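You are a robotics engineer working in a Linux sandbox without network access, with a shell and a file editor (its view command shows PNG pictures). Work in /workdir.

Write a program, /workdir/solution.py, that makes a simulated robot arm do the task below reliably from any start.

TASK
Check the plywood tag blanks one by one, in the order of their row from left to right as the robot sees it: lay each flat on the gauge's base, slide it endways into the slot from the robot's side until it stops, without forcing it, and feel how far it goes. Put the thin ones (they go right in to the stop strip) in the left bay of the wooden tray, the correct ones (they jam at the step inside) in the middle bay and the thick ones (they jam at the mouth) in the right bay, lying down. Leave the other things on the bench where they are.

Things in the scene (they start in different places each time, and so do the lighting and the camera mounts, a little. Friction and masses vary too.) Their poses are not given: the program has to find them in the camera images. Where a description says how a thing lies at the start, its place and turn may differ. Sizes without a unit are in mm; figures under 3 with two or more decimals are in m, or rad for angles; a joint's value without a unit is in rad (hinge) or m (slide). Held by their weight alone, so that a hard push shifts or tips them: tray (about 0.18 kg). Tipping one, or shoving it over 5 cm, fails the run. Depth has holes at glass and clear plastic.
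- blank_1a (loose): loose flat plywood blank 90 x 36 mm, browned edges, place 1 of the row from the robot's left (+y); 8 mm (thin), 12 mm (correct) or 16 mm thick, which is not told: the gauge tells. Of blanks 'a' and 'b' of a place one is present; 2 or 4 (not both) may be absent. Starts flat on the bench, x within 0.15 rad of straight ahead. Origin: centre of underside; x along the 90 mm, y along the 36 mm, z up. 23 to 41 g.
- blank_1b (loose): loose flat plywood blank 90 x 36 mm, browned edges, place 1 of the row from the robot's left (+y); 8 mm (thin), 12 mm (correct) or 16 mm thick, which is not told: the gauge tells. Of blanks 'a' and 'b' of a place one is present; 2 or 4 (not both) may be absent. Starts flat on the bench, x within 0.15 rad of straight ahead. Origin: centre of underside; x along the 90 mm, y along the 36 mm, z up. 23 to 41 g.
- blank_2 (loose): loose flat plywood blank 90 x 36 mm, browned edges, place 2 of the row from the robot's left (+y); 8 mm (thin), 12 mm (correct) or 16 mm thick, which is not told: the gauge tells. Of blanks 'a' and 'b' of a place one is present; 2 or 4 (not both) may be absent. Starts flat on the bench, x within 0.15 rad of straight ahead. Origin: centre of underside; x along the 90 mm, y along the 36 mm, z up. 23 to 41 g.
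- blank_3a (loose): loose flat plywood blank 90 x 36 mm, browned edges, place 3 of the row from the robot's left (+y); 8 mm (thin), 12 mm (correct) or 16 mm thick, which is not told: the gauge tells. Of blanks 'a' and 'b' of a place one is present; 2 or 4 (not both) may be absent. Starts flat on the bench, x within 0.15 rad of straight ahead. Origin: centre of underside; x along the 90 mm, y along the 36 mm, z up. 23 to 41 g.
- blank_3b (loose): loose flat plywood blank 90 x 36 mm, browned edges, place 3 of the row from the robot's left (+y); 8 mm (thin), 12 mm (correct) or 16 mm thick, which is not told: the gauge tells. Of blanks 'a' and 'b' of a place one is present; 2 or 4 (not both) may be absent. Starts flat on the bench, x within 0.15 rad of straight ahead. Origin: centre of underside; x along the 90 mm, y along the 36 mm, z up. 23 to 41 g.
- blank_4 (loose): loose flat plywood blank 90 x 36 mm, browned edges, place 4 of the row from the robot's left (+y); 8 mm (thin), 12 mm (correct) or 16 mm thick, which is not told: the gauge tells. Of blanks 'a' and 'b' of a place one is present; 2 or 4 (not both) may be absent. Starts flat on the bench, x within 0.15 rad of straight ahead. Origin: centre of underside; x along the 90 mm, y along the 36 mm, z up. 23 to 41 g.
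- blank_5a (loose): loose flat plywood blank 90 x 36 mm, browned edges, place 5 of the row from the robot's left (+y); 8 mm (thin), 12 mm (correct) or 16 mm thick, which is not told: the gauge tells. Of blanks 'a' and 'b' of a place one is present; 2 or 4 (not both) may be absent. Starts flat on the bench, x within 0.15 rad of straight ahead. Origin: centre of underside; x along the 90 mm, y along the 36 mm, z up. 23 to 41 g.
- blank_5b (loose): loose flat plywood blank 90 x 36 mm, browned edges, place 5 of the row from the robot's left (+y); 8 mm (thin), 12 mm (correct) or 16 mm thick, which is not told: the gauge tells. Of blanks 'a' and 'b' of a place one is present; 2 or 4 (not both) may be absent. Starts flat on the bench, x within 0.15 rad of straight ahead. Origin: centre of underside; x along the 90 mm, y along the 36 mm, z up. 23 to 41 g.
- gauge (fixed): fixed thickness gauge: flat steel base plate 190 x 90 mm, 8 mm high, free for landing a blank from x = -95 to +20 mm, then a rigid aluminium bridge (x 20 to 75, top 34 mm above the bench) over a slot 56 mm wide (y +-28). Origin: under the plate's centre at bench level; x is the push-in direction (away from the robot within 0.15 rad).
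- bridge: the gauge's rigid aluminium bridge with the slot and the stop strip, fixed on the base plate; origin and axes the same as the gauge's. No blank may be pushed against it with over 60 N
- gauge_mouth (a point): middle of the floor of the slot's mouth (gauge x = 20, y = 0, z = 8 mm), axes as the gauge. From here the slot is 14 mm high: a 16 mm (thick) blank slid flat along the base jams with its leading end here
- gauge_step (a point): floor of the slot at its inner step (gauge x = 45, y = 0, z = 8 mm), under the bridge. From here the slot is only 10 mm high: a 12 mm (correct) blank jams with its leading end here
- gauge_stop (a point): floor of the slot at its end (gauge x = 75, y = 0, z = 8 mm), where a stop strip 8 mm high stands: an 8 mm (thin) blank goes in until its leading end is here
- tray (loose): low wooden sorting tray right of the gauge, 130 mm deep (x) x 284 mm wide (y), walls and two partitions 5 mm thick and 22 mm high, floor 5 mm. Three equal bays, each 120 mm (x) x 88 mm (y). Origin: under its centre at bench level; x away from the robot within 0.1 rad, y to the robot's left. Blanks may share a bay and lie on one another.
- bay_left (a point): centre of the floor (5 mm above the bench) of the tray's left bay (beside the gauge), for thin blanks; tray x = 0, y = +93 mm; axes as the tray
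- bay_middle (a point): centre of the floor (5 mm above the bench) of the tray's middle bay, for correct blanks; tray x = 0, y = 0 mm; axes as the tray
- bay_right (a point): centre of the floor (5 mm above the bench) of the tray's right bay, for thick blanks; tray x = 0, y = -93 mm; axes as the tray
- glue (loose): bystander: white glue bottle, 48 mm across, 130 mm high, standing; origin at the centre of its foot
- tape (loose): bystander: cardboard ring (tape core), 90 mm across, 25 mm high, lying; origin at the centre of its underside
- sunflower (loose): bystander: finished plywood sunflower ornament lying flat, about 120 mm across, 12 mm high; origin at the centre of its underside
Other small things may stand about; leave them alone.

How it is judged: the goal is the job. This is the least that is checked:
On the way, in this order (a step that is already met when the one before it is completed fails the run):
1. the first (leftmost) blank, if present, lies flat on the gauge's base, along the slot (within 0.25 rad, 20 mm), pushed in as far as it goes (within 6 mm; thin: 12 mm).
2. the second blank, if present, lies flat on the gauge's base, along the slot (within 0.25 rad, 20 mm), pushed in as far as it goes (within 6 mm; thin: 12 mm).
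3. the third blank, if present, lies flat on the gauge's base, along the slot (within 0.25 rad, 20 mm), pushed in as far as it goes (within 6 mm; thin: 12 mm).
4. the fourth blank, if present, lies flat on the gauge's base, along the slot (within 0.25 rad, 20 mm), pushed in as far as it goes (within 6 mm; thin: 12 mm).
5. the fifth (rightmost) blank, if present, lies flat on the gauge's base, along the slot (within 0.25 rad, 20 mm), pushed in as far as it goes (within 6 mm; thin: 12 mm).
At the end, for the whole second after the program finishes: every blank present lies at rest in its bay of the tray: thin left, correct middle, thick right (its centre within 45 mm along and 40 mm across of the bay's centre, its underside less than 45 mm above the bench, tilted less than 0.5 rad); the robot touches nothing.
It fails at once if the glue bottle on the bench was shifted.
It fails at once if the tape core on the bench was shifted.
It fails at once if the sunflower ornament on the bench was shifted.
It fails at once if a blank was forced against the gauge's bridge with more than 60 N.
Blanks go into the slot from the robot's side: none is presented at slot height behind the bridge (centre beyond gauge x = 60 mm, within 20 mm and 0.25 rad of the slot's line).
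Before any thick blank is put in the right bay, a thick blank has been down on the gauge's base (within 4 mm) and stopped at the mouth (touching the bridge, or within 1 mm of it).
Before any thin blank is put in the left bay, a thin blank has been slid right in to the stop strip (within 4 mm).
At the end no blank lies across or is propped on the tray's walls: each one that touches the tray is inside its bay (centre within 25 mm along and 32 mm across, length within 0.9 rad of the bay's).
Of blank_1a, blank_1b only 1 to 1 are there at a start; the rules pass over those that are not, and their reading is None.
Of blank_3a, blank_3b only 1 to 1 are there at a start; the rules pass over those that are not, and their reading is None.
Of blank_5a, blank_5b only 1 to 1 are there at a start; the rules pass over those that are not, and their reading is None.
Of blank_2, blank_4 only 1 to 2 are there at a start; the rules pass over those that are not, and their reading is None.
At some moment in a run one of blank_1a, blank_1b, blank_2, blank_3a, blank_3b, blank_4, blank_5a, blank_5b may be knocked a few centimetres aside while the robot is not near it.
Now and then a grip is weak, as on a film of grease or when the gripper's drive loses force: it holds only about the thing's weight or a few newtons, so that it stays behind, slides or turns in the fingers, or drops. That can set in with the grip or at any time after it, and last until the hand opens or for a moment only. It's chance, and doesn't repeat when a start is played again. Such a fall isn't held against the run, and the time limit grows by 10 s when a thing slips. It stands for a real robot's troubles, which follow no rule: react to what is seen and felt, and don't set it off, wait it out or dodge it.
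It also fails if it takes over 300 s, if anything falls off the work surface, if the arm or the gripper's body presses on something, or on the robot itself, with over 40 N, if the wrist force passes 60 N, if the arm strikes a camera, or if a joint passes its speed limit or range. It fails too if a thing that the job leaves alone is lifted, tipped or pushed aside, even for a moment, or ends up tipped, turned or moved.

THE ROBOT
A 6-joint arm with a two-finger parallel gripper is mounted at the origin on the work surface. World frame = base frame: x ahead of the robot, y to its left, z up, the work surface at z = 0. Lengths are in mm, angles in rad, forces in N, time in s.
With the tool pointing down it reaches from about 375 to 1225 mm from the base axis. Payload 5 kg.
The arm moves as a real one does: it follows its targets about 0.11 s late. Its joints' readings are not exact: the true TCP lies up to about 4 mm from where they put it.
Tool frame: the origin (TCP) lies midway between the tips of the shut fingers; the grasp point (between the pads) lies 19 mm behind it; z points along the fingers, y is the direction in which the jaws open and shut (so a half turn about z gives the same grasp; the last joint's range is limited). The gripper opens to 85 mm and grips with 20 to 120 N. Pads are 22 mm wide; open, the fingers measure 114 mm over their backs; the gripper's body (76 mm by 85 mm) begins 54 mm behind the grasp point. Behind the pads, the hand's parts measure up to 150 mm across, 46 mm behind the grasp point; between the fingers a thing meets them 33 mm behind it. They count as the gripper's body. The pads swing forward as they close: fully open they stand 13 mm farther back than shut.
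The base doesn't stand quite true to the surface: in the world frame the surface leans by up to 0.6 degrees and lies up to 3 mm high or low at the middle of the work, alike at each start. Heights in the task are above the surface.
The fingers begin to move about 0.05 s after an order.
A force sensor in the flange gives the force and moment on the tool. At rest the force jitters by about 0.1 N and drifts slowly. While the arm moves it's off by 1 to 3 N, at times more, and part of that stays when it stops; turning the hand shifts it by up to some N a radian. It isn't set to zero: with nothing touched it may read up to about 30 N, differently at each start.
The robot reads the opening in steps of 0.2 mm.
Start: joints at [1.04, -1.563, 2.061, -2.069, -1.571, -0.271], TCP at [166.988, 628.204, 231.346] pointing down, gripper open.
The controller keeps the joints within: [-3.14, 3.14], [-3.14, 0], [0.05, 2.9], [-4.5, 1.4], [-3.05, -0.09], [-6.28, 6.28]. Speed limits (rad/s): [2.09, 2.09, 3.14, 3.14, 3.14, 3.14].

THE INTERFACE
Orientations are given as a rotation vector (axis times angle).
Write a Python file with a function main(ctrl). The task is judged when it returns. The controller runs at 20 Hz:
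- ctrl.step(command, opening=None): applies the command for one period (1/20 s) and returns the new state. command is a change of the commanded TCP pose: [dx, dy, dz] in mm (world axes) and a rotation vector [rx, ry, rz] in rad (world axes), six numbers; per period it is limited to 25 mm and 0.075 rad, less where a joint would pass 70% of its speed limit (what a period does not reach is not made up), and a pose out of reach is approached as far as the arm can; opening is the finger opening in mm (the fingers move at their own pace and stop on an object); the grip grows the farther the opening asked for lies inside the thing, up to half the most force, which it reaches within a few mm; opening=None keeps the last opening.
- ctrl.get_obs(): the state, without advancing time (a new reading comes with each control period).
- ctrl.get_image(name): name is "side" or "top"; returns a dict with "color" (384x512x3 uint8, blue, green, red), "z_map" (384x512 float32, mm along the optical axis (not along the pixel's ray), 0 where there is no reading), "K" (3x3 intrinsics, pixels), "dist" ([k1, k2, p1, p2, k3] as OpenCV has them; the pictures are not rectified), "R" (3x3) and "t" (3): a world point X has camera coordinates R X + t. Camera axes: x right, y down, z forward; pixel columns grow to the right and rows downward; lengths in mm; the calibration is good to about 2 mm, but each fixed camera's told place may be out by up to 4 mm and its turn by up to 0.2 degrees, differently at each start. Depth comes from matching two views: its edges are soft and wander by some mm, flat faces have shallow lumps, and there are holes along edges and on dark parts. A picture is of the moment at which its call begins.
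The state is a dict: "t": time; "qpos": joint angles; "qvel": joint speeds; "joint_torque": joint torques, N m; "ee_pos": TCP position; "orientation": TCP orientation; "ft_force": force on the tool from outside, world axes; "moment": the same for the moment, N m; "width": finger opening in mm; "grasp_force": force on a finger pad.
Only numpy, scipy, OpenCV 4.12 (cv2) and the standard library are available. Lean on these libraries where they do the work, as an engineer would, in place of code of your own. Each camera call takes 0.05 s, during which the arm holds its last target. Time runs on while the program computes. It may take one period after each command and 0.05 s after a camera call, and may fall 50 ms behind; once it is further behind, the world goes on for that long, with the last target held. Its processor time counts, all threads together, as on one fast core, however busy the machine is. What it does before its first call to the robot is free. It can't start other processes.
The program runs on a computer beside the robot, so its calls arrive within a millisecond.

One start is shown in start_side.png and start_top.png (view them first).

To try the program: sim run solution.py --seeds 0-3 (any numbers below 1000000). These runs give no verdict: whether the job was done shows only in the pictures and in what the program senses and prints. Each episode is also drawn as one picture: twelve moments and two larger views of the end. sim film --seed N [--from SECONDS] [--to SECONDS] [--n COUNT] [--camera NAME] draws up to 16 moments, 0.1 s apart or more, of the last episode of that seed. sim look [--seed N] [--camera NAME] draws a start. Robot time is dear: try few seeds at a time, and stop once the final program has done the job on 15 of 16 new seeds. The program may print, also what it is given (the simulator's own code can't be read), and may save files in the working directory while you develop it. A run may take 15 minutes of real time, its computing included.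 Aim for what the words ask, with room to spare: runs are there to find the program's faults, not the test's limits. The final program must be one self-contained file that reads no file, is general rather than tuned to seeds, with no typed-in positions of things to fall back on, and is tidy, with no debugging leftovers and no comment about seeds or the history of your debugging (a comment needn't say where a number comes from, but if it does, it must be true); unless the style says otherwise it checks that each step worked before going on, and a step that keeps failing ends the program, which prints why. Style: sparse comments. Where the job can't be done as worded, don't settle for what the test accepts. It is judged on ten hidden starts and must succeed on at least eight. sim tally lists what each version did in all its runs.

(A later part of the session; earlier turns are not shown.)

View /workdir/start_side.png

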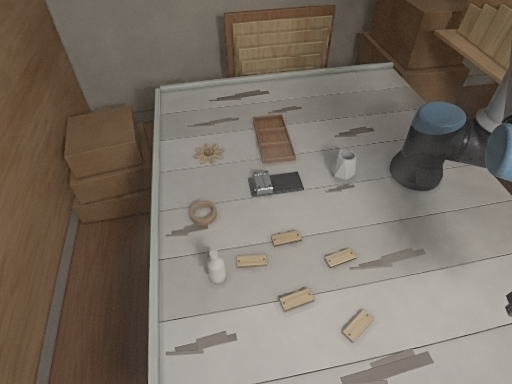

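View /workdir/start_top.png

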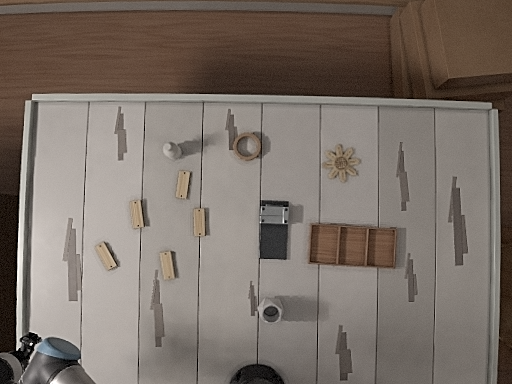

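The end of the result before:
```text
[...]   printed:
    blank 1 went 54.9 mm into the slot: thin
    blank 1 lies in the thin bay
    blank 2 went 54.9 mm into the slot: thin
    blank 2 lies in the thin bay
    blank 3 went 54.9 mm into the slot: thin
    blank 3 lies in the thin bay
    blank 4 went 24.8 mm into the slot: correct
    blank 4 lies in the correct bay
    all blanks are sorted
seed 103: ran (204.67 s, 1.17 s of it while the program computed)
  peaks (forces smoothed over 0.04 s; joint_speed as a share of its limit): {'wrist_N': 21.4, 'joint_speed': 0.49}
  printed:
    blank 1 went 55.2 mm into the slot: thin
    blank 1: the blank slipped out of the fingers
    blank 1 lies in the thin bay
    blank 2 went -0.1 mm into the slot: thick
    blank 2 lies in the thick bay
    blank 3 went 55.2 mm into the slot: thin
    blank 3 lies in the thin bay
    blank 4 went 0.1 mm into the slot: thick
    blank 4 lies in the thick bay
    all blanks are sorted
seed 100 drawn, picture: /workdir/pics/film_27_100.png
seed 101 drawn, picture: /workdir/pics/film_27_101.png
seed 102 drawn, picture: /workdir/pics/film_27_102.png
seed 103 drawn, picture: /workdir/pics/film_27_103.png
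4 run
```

```bash
cd /workdir; sim run solution.py --seeds 104-109
```

```text
seed 104: ran (181.91 s, 1.11 s of it while the program computed)
  peaks (forces smoothed over 0.04 s; joint_speed as a share of its limit): {'wrist_N': 21.86, 'joint_speed': 0.5}
  printed:
    blank 1 went 25.2 mm into the slot: correct
    blank 1 lies in the correct bay
    blank 2 went 0.1 mm into the slot: thick
    blank 2 lies in the thick bay
    blank 3 went 25.2 mm into the slot: correct
    blank 3 lies in the correct bay
    blank 4 went 25.2 mm into the slot: correct
    blank 4 lies in the correct bay
    all blanks are sorted
seed 105: ran (181.24 s, 1.14 s of it while the program computed)
  peaks (forces smoothed over 0.04 s; joint_speed as a share of its limit): {'wrist_N': 22.15, 'joint_speed': 0.49}
  printed:
    blank 1 went 24.9 mm into the slot: correct
    blank 1 lies in the correct bay
    blank 2 went -0.2 mm into the slot: thick
    blank 2 lies in the thick bay
    blank 3 went 55.2 mm into the slot: thin
    blank 3 lies in the thin bay
    blank 4 went -0.2 mm into the slot: thick
    blank 4 lies in the thick bay
    all blanks are sorted
seed 106: ran (221.84 s, 1.39 s of it while the program computed)
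  peaks (forces smoothed over 0.04 s; joint_speed as a share of its limit): {'wrist_N': 17.84, 'joint_speed': 0.5}
  printed:
    blank 1 went 54.9 mm into the slot: thin
    blank 1 lies in the thin bay
    blank 2 went 24.9 mm into the slot: correct
    blank 2 lies in the correct bay
    blank 3 went 54.9 mm into the slot: thin
    blank 3: the blank slipped out of the fingers
    blank 3 lies in the thin bay
    blank 4 went 24.9 mm into the slot: correct
    blank 4: the blank slipped out of the fingers
    blank 4 lies in the correct bay
    all blanks are sorted
seed 107: ran (182.37 s, 1.12 s of it while the program computed)
  peaks (forces smoothed over 0.04 s; joint_speed as a share of its limit): {'wrist_N': 19.72, 'joint_speed': 0.49}
  printed:
    blank 1 went 24.9 mm into the slot: correct
    blank 1 lies in the correct bay
    blank 2 went 24.9 mm into the slot: correct
    blank 2 lies in the correct bay
    blank 3 went 54.9 mm into the slot: thin
    blank 3 lies in the thin bay
    blank 4 went -0.2 mm into the slot: thick
    blank 4 lies in the thick bay
    all blanks are sorted
seed 108: ran (223.85 s, 1.2 s of it while the program computed)
  peaks (forces smoothed over 0.04 s; joint_speed as a share of its limit): {'wrist_N': 18.22, 'joint_speed': 0.5}
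  printed:
    blank 1 went 24.9 mm into the slot: correct
    blank 1 lies in the correct bay
    blank 2 went -0.1 mm into the slot: thick
    blank 2 lies in the thick bay
    blank 3 went 24.9 mm into the slot: correct
    blank 3 lies in the correct bay
    blank 4 went 55.2 mm into the slot: thin
    blank 4 lies in the thin bay
    blank 5 went -0.1 mm into the slot: thick
    blank 5 lies in the thick bay
    all blanks are sorted
seed 109: ran (248.73 s, 1.38 s of it while the program computed)
  peaks (forces smoothed over 0.04 s; joint_speed as a share of its limit): {'wrist_N': 22.72, 'joint_speed': 0.52}
  printed:
    blank 1 went 55.2 mm into the slot: thin
    blank 1 lies in the thin bay
    blank 2: the blank slipped out of the fingers
    blank 2 went -0.2 mm into the slot: thick
    blank 2 lies in the thick bay
    blank 3 went 55.1 mm into the slot: thin
    blank 3 lies in the thin bay
    blank 4 went 55.1 mm into the slot: thin
    blank 4 lies in the thin bay
    blank 5 went 24.9 mm into the slot: correct
    blank 5 lies in the correct bay
    all blanks are sorted
seed 104 drawn, picture: /workdir/pics/film_33_104.png
seed 105 drawn, picture: /workdir/pics/film_33_105.png
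seed 106 drawn, picture: /workdir/pics/film_33_106.png
seed 107 drawn, picture: /workdir/pics/film_33_107.png
seed 108 drawn, picture: /workdir/pics/film_33_108.png
seed 109 drawn, picture: /workdir/pics/film_33_109.png
6 run
```

```bash
cd /workdir; sim run solution.py --seeds 110-115; python3 - <<'E'
import cv2,glob,numpy as np
T=[]
for s in range(100,116):
    f=sorted(glob.glob('pics/film_*_%d.png'%s))[-1]; im=cv2.imread(f)
    end=im[675+140:675+370,70:560]; st=cv2.resize(im[0:225,0:300][45:215,80:260],(244,230)); en=cv2.resize(im[675:,600:][90:430,160:520],(244,230))
    t=np.vstack([end,np.hstack([st,en,np.zeros((230,2,3),'u1')])]); cv2.putText(t,str(s),(5,20),0,.7,(0,0,255),2); T.append(t)
cv2.imwrite('a.png',np.vstack([np.hstack(T[i:i+4]) for i in range(0,16,4)]))
E
sim tally
```

View /workdir/a.png

```text
seed 110: ran (192.24 s, 1.09 s of it while the program computed)
  peaks (forces smoothed over 0.04 s; joint_speed as a share of its limit): {'wrist_N': 18.63, 'joint_speed': 0.5}
  printed:
    blank 1 went 54.9 mm into the slot: thin
    blank 1 lies in the thin bay
    blank 2 went -0.1 mm into the slot: thick
    blank 2 lies in the thick bay
    blank 3 went 55.2 mm into the slot: thin
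    blank 3 lies in the thin bay
    blank 4 went -0.1 mm into the slot: thick
    blank 4 lies in the thick bay
    all blanks are sorted
seed 111: ran (180.17 s, 1.12 s of it while the program computed)
  peaks (forces smoothed over 0.04 s; joint_speed as a share of its limit): {'wrist_N': 24.01, 'joint_speed': 0.48}
  printed:
    blank 1 went 25.2 mm into the slot: correct
    blank 1 lies in the correct bay
    blank 2 went 0.1 mm into the slot: thick
    blank 2 lies in the thick bay
    blank 3 went 55.2 mm into the slot: thin
    blank 3 lies in the thin bay
    blank 4 went 0.1 mm into the slot: thick
    blank 4 lies in the thick bay
    all blanks are sorted
seed 112: ran (145.02 s, 1.37 s of it while the program computed)
  peaks (forces smoothed over 0.04 s; joint_speed as a share of its limit): {'wrist_N': 18.69, 'joint_speed': 0.51}
  printed:
    blank 1 went 55.2 mm into the slot: thin
    blank 1: the blank slipped out of the fingers
    blank 1: the fingers closed to 27 mm, not on the blank
    blank 1: the fingers closed to 27 mm, not on the blank
    blank 1: the fingers closed to 27 mm, not on the blank
    blank 1: the fingers closed to 27 mm, not on the blank
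    blank 1: the fingers closed to 27 mm, not on the blank
    stopped: blank 1 is still not in its bay after 6 tries
seed 113: ran (184.45 s, 1.1 s of it while the program computed)
  peaks (forces smoothed over 0.04 s; joint_speed as a share of its limit): {'wrist_N': 22.47, 'joint_speed': 0.52}
  printed:
    blank 1 went 55.2 mm into the slot: thin
    blank 1 lies in the thin bay
    blank 2 went -0.1 mm into the slot: thick
    blank 2 lies in the thick bay
    blank 3 went 24.9 mm into the slot: correct
    blank 3 lies in the correct bay
    blank 4 went -0.1 mm into the slot: thick
    blank 4 lies in the thick bay
    all blanks are sorted
seed 114: ran (95.62 s, 1.32 s of it while the program computed)
  peaks (forces smoothed over 0.04 s; joint_speed as a share of its limit): {'wrist_N': 14.46, 'joint_speed': 0.48}
  printed:
    blank 1: the fingers closed to 27 mm, not on the blank
    blank 1: the fingers closed to 27 mm, not on the blank
    blank 1: the fingers closed to 27 mm, not on the blank
    blank 1: the fingers closed to 27 mm, not on the blank
    blank 1: the fingers closed to 27 mm, not on the blank
    blank 1: the fingers closed to 27 mm, not on the blank
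    stopped: blank 1 is still not in its bay after 6 tries
seed 115: ran (299.95 s, 2.1 s of it while the program computed)
  peaks (forces smoothed over 0.04 s; joint_speed as a share of its limit): {'wrist_N': 23.19, 'joint_speed': 0.5}
  printed:
    blank 1 went 55.2 mm into the slot: thin
    blank 1 lies in the thin bay
    blank 2 went 25.1 mm into the slot: correct
    blank 2 lies in the correct bay
    blank 3 went 55.2 mm into the slot: thin
    blank 3: the fingers closed to 27 mm, not on the blank
    blank 3: the fingers closed to 27 mm, not on the blank
    blank 3: the fingers closed to 27 mm, not on the blank
    blank 3: the fingers closed to 27 mm, not on the blank
    blank 3: the fingers closed to 27 mm, not on the blank
    stopped: blank 3 is still not in its bay after 6 tries
seed 110 drawn, picture: /workdir/pics/film_39_110.png
seed 111 drawn, picture: /workdir/pics/film_39_111.png
seed 112 drawn, picture: /workdir/pics/film_39_112.png
seed 113 drawn, picture: /workdir/pics/film_39_113.png
seed 114 drawn, picture: /workdir/pics/film_39_114.png
seed 115 drawn, picture: /workdir/pics/film_39_115.png
6 run
version 1, probe.py: 8 runs, on seeds 0-7; peak wrist force 0 N, highest fall 0 mm, largest shift of a thing to be left alone 0 mm
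version 2, exp.py: 1 runs, on seeds 0; peak wrist force 68 N, highest fall 0 mm, largest shift of a thing to be left alone 0 mm
version 3, exp.py: 1 runs, on seeds 0; peak wrist force 20 N, highest fall 0 mm, largest shift of a thing to be left alone 0 mm
version 4, dev.py: 2 runs, on seeds 0-1; peak wrist force 24 N, highest fall 0 mm, largest shift of a thing to be left alone 0 mm
version 5, exp.py: 1 runs, on seeds 1; peak wrist force 25 N, highest fall 0 mm, largest shift of a thing to be left alone 0 mm
version 6, dev.py: 2 runs, on seeds 0-1; peak wrist force 24 N, highest fall 2 mm, largest shift of a thing to be left alone 0 mm
version 7, dev.py: 4 runs, on seeds 2-5; peak wrist force 24 N, highest fall 2 mm, largest shift of a thing to be left alone 0 mm
version 8, drop.py: 3 runs, on seeds 3,5-6; peak wrist force 23 N, highest fall 106 mm, largest shift of a thing to be left alone 0 mm
version 9, drop.py: 1 runs, on seeds 6; peak wrist force 20 N, highest fall 27 mm, largest shift of a thing to be left alone 0 mm
version 10, solution.py as it stands: 16 runs, on seeds 100-115; peak wrist force 26 N, highest fall 3 mm, largest shift of a thing to be left alone 0 mm
```

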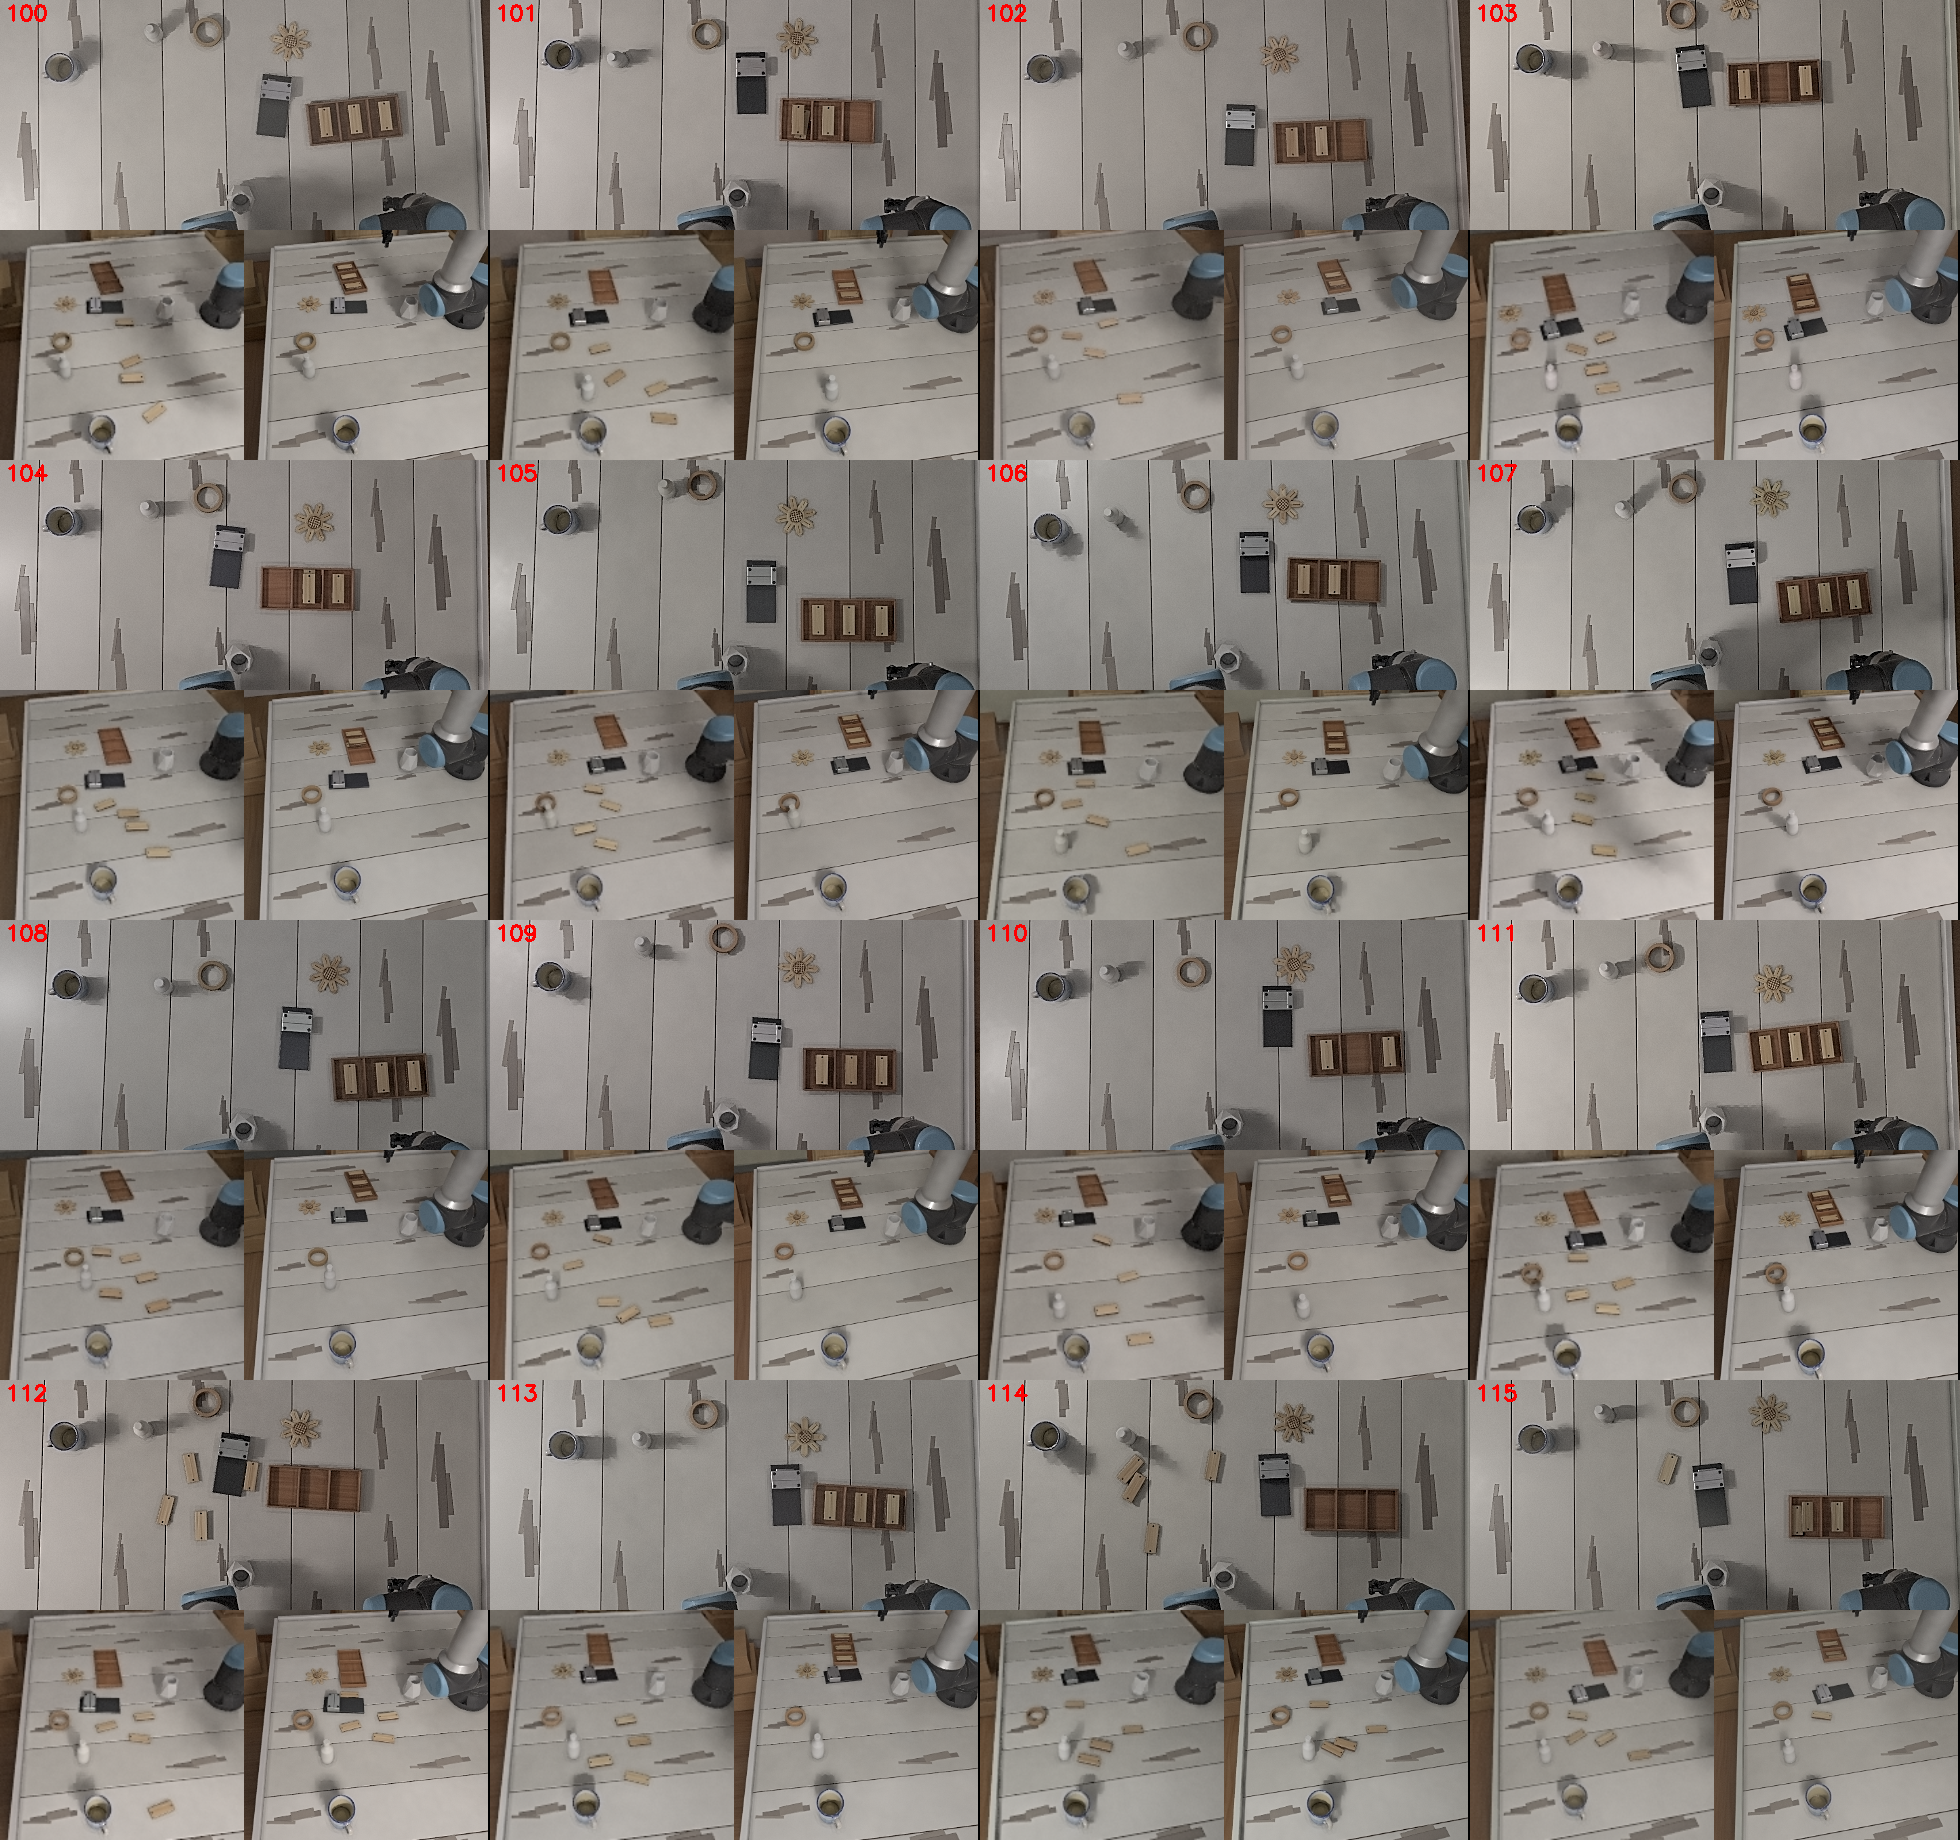

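```bash
cd /workdir; python3 - <<'E'
import cv2,glob,numpy as np
T=[]
for s,(x,y) in ((112,(250,95)),(114,(150,95)),(115,(350,135)),(101,(320,115))):
    im=cv2.imread(sorted(glob.glob('pics/film_*_%d.png'%s))[-1]); X=x+70;Y=y+815
    T.append(cv2.resize(im[Y-55:Y+55,X-55:X+55],None,fx=4.5,fy=4.5,interpolation=cv2.INTER_CUBIC))
cv2.imwrite('a.png',np.hstack(T))
E
sim film --seed 115 --from 136 --to 166 --n 16 --camera side;  sim film --seed 112 --from 58 --to 66 --n 12 --camera side
```

View /workdir/a.png

View /workdir/pics/film_39_115.png

```text
picture: /workdir/pics/part_2_115.png
picture: /workdir/pics/part_3_112.png
```

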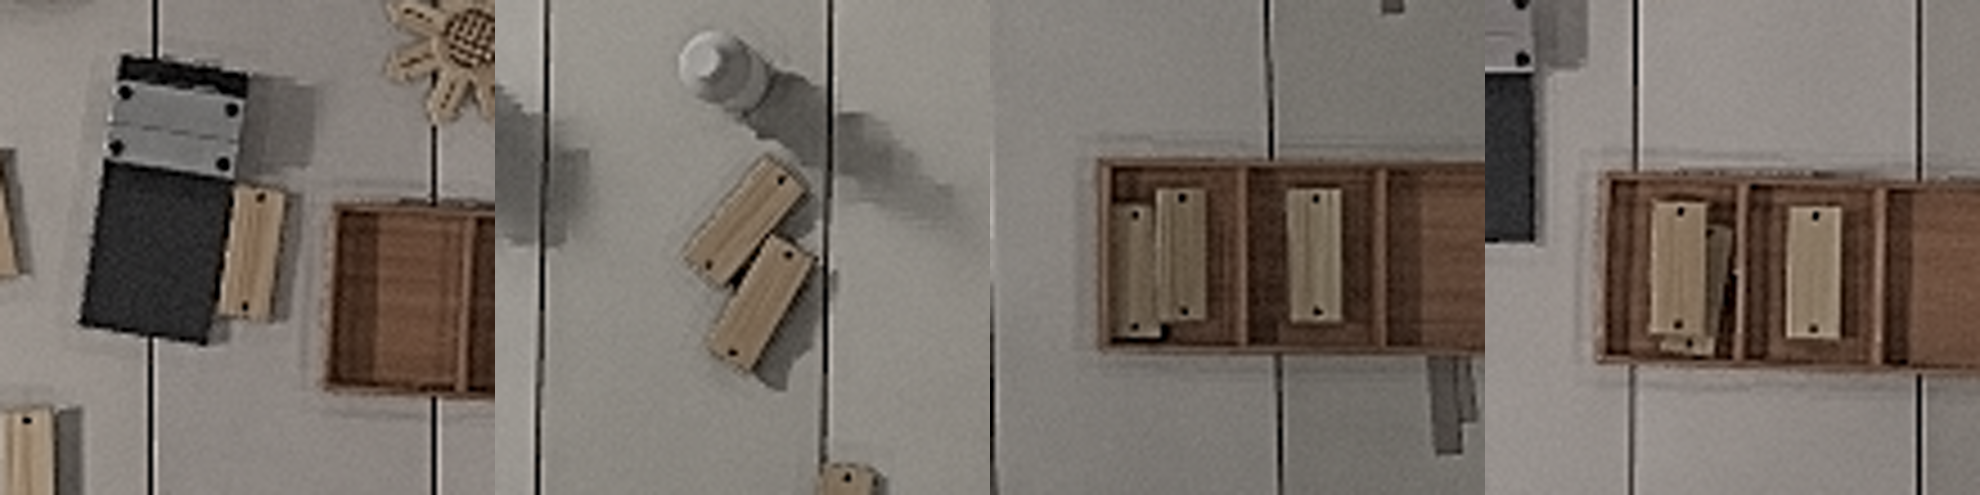

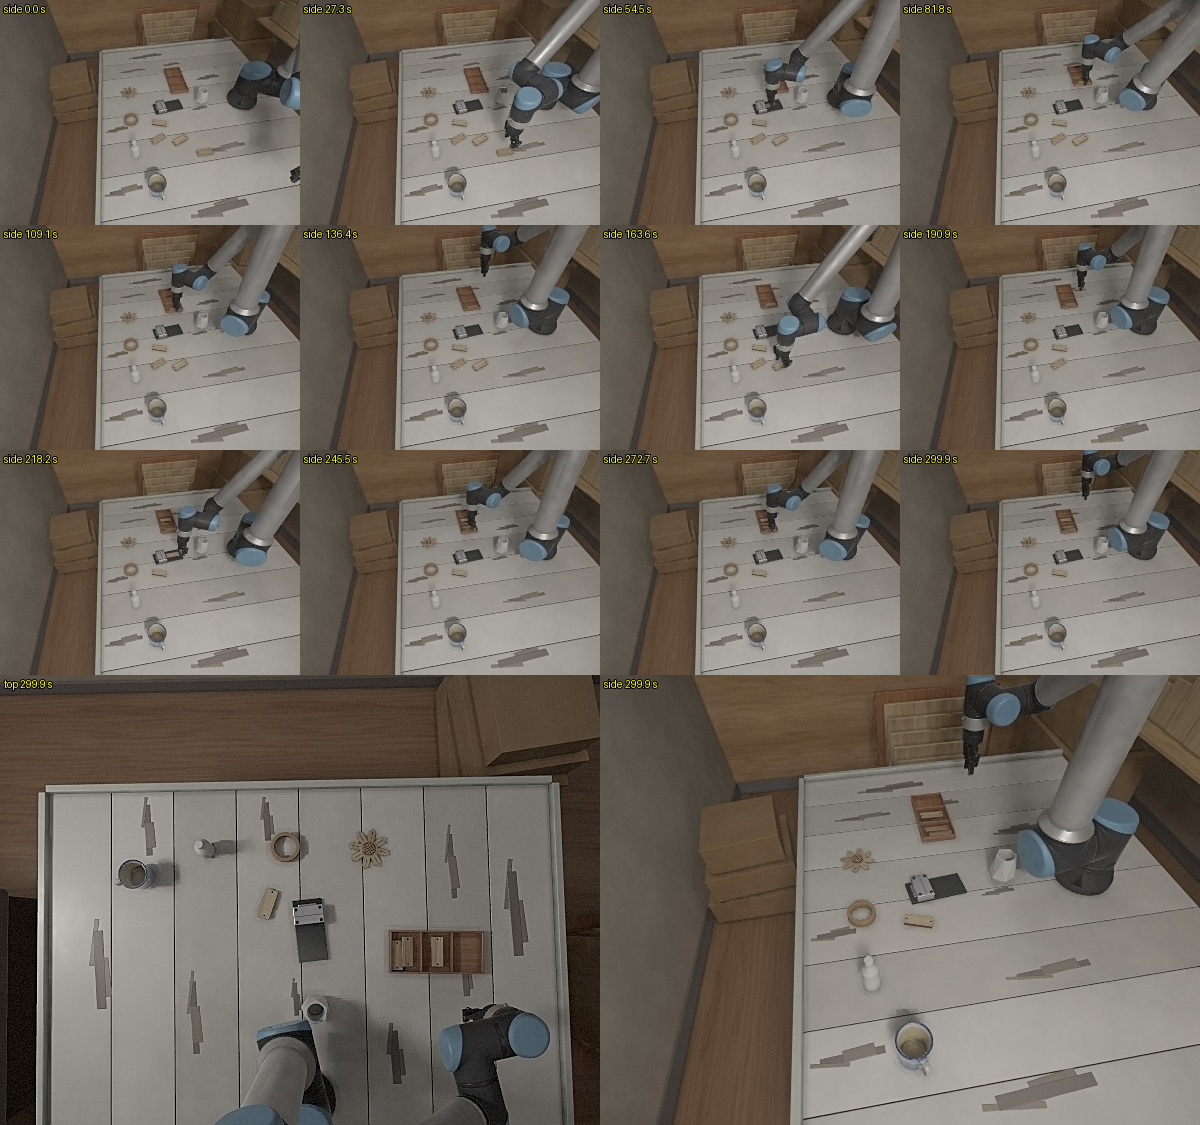

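```bash
cd /workdir; sim film --seed 115 --from 64 --to 160 --n 16 --camera top; sim run dev.py --seeds 115
```

View /workdir/pics/part_4_115.png

```text
picture: /workdir/pics/part_4_115.png
seed 115: ran (177.36 s, 1.36 s of it while the program computed)
  peaks (forces smoothed over 0.04 s; joint_speed as a share of its limit): {'wrist_N': 36.48, 'joint_speed': 0.5}
  printed:
    tag 23979182
      [20.5] calib [-0.59 -1.19] 2.2232752332196313 113.77945760953567 [511.72 -29.55] [ 392.15 -289.9 ] 193.67421478638113
      [23.6] look [(([388., 339.]), (-0.0)), (([623., 208.]), (0.44)), (([498., 239.]), (0.38)), (([594.,  98.]), (-0.32))] []
      [33.1] pick 0 58.0 -0.1
      [42.5] set False 0.7
    blank 1 went 55.2 mm into the slot: thin
      [53.6] hit [  9.02  -2.2  -19.17] [512.32 -30.74   8.3 ] [512.24 -30.7    8.86]
    blank 1: the hand met something on its way
    blank 1 went 55.2 mm into the slot: thin
      [77.5] set False 0.6
      [80.1] look [(([623., 208.]), (0.45)), (([498., 239.]), (0.39)), (([594.,  98.]), (-0.32)), (([ 380., -161.]), (-0.0))] []
      [92.1] pick 0 58.0 4.7
      [100.5] set False 0.7
      [103.1] look [(([623., 209.]), (0.45)), (([ 428., -163.]), (-0.0)), (([498., 239.]), (0.39)), (([594.,  98.]), (-0.32)), (([ 388., -161.]), (-0.03)), (([ 390., -336.]), (-0.03)), (([ 384., -257.]), (-0.02))] ['thin']
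      [113.1] pick 0 58.0 12.7
      [113.8] grip 27.1 0
    blank 1: the fingers closed to 27 mm, not on the blank
      [113.8] at [ 388. -163.   12.]
      [116.8] look [(([623., 208.]), (0.44)), (([498., 239.]), (0.39)), (([594.,  98.]), (-0.32)), (([ 394., -185.]), (-0.0))] []
      [128.7] pick 0 58.0 4.7
      [137.2] set False 0.8
      [139.8] look [(([623., 209.]), (0.45)), (([498., 239.]), (0.39)), (([594.,  98.]), (-0.32)), (([ 408., -218.]), (-0.06))] []
      [151.6] pick 0 58.0 4.7
      [160.2] set False 0.8
      [162.7] look [(([623., 209.]), (0.45)), (([498., 239.]), (0.38)), (([594.,  98.]), (-0.32)), (([ 443., -221.]), (-0.08)), (([ 404., -218.]), (-0.08)), (([ 431., -315.]), (-0.07)), (([ 424., -408.]), (-0.08))] []
      [172.5] pick 0 58.0 12.9
      [173.2] grip 27.1 0
    blank 1: the fingers closed to 27 mm, not on the blank
      [173.2] at [ 403. -219.   12.]
      [176.1] look [(([623., 208.]), (0.44)), (([498., 239.]), (0.39)), (([594.,  98.]), (-0.32)), (([ 447., -213.]), (-0.1)), (([ 407., -209.]), (-0.1)), (([ 426., -384.]), (-0.12)), (([ 398., -304.]), (-0.1))] []
    stopped: blank 1 is still not in its bay after 6 tries
seed 115 drawn, picture: /workdir/pics/film_40_115.png
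1 run
```

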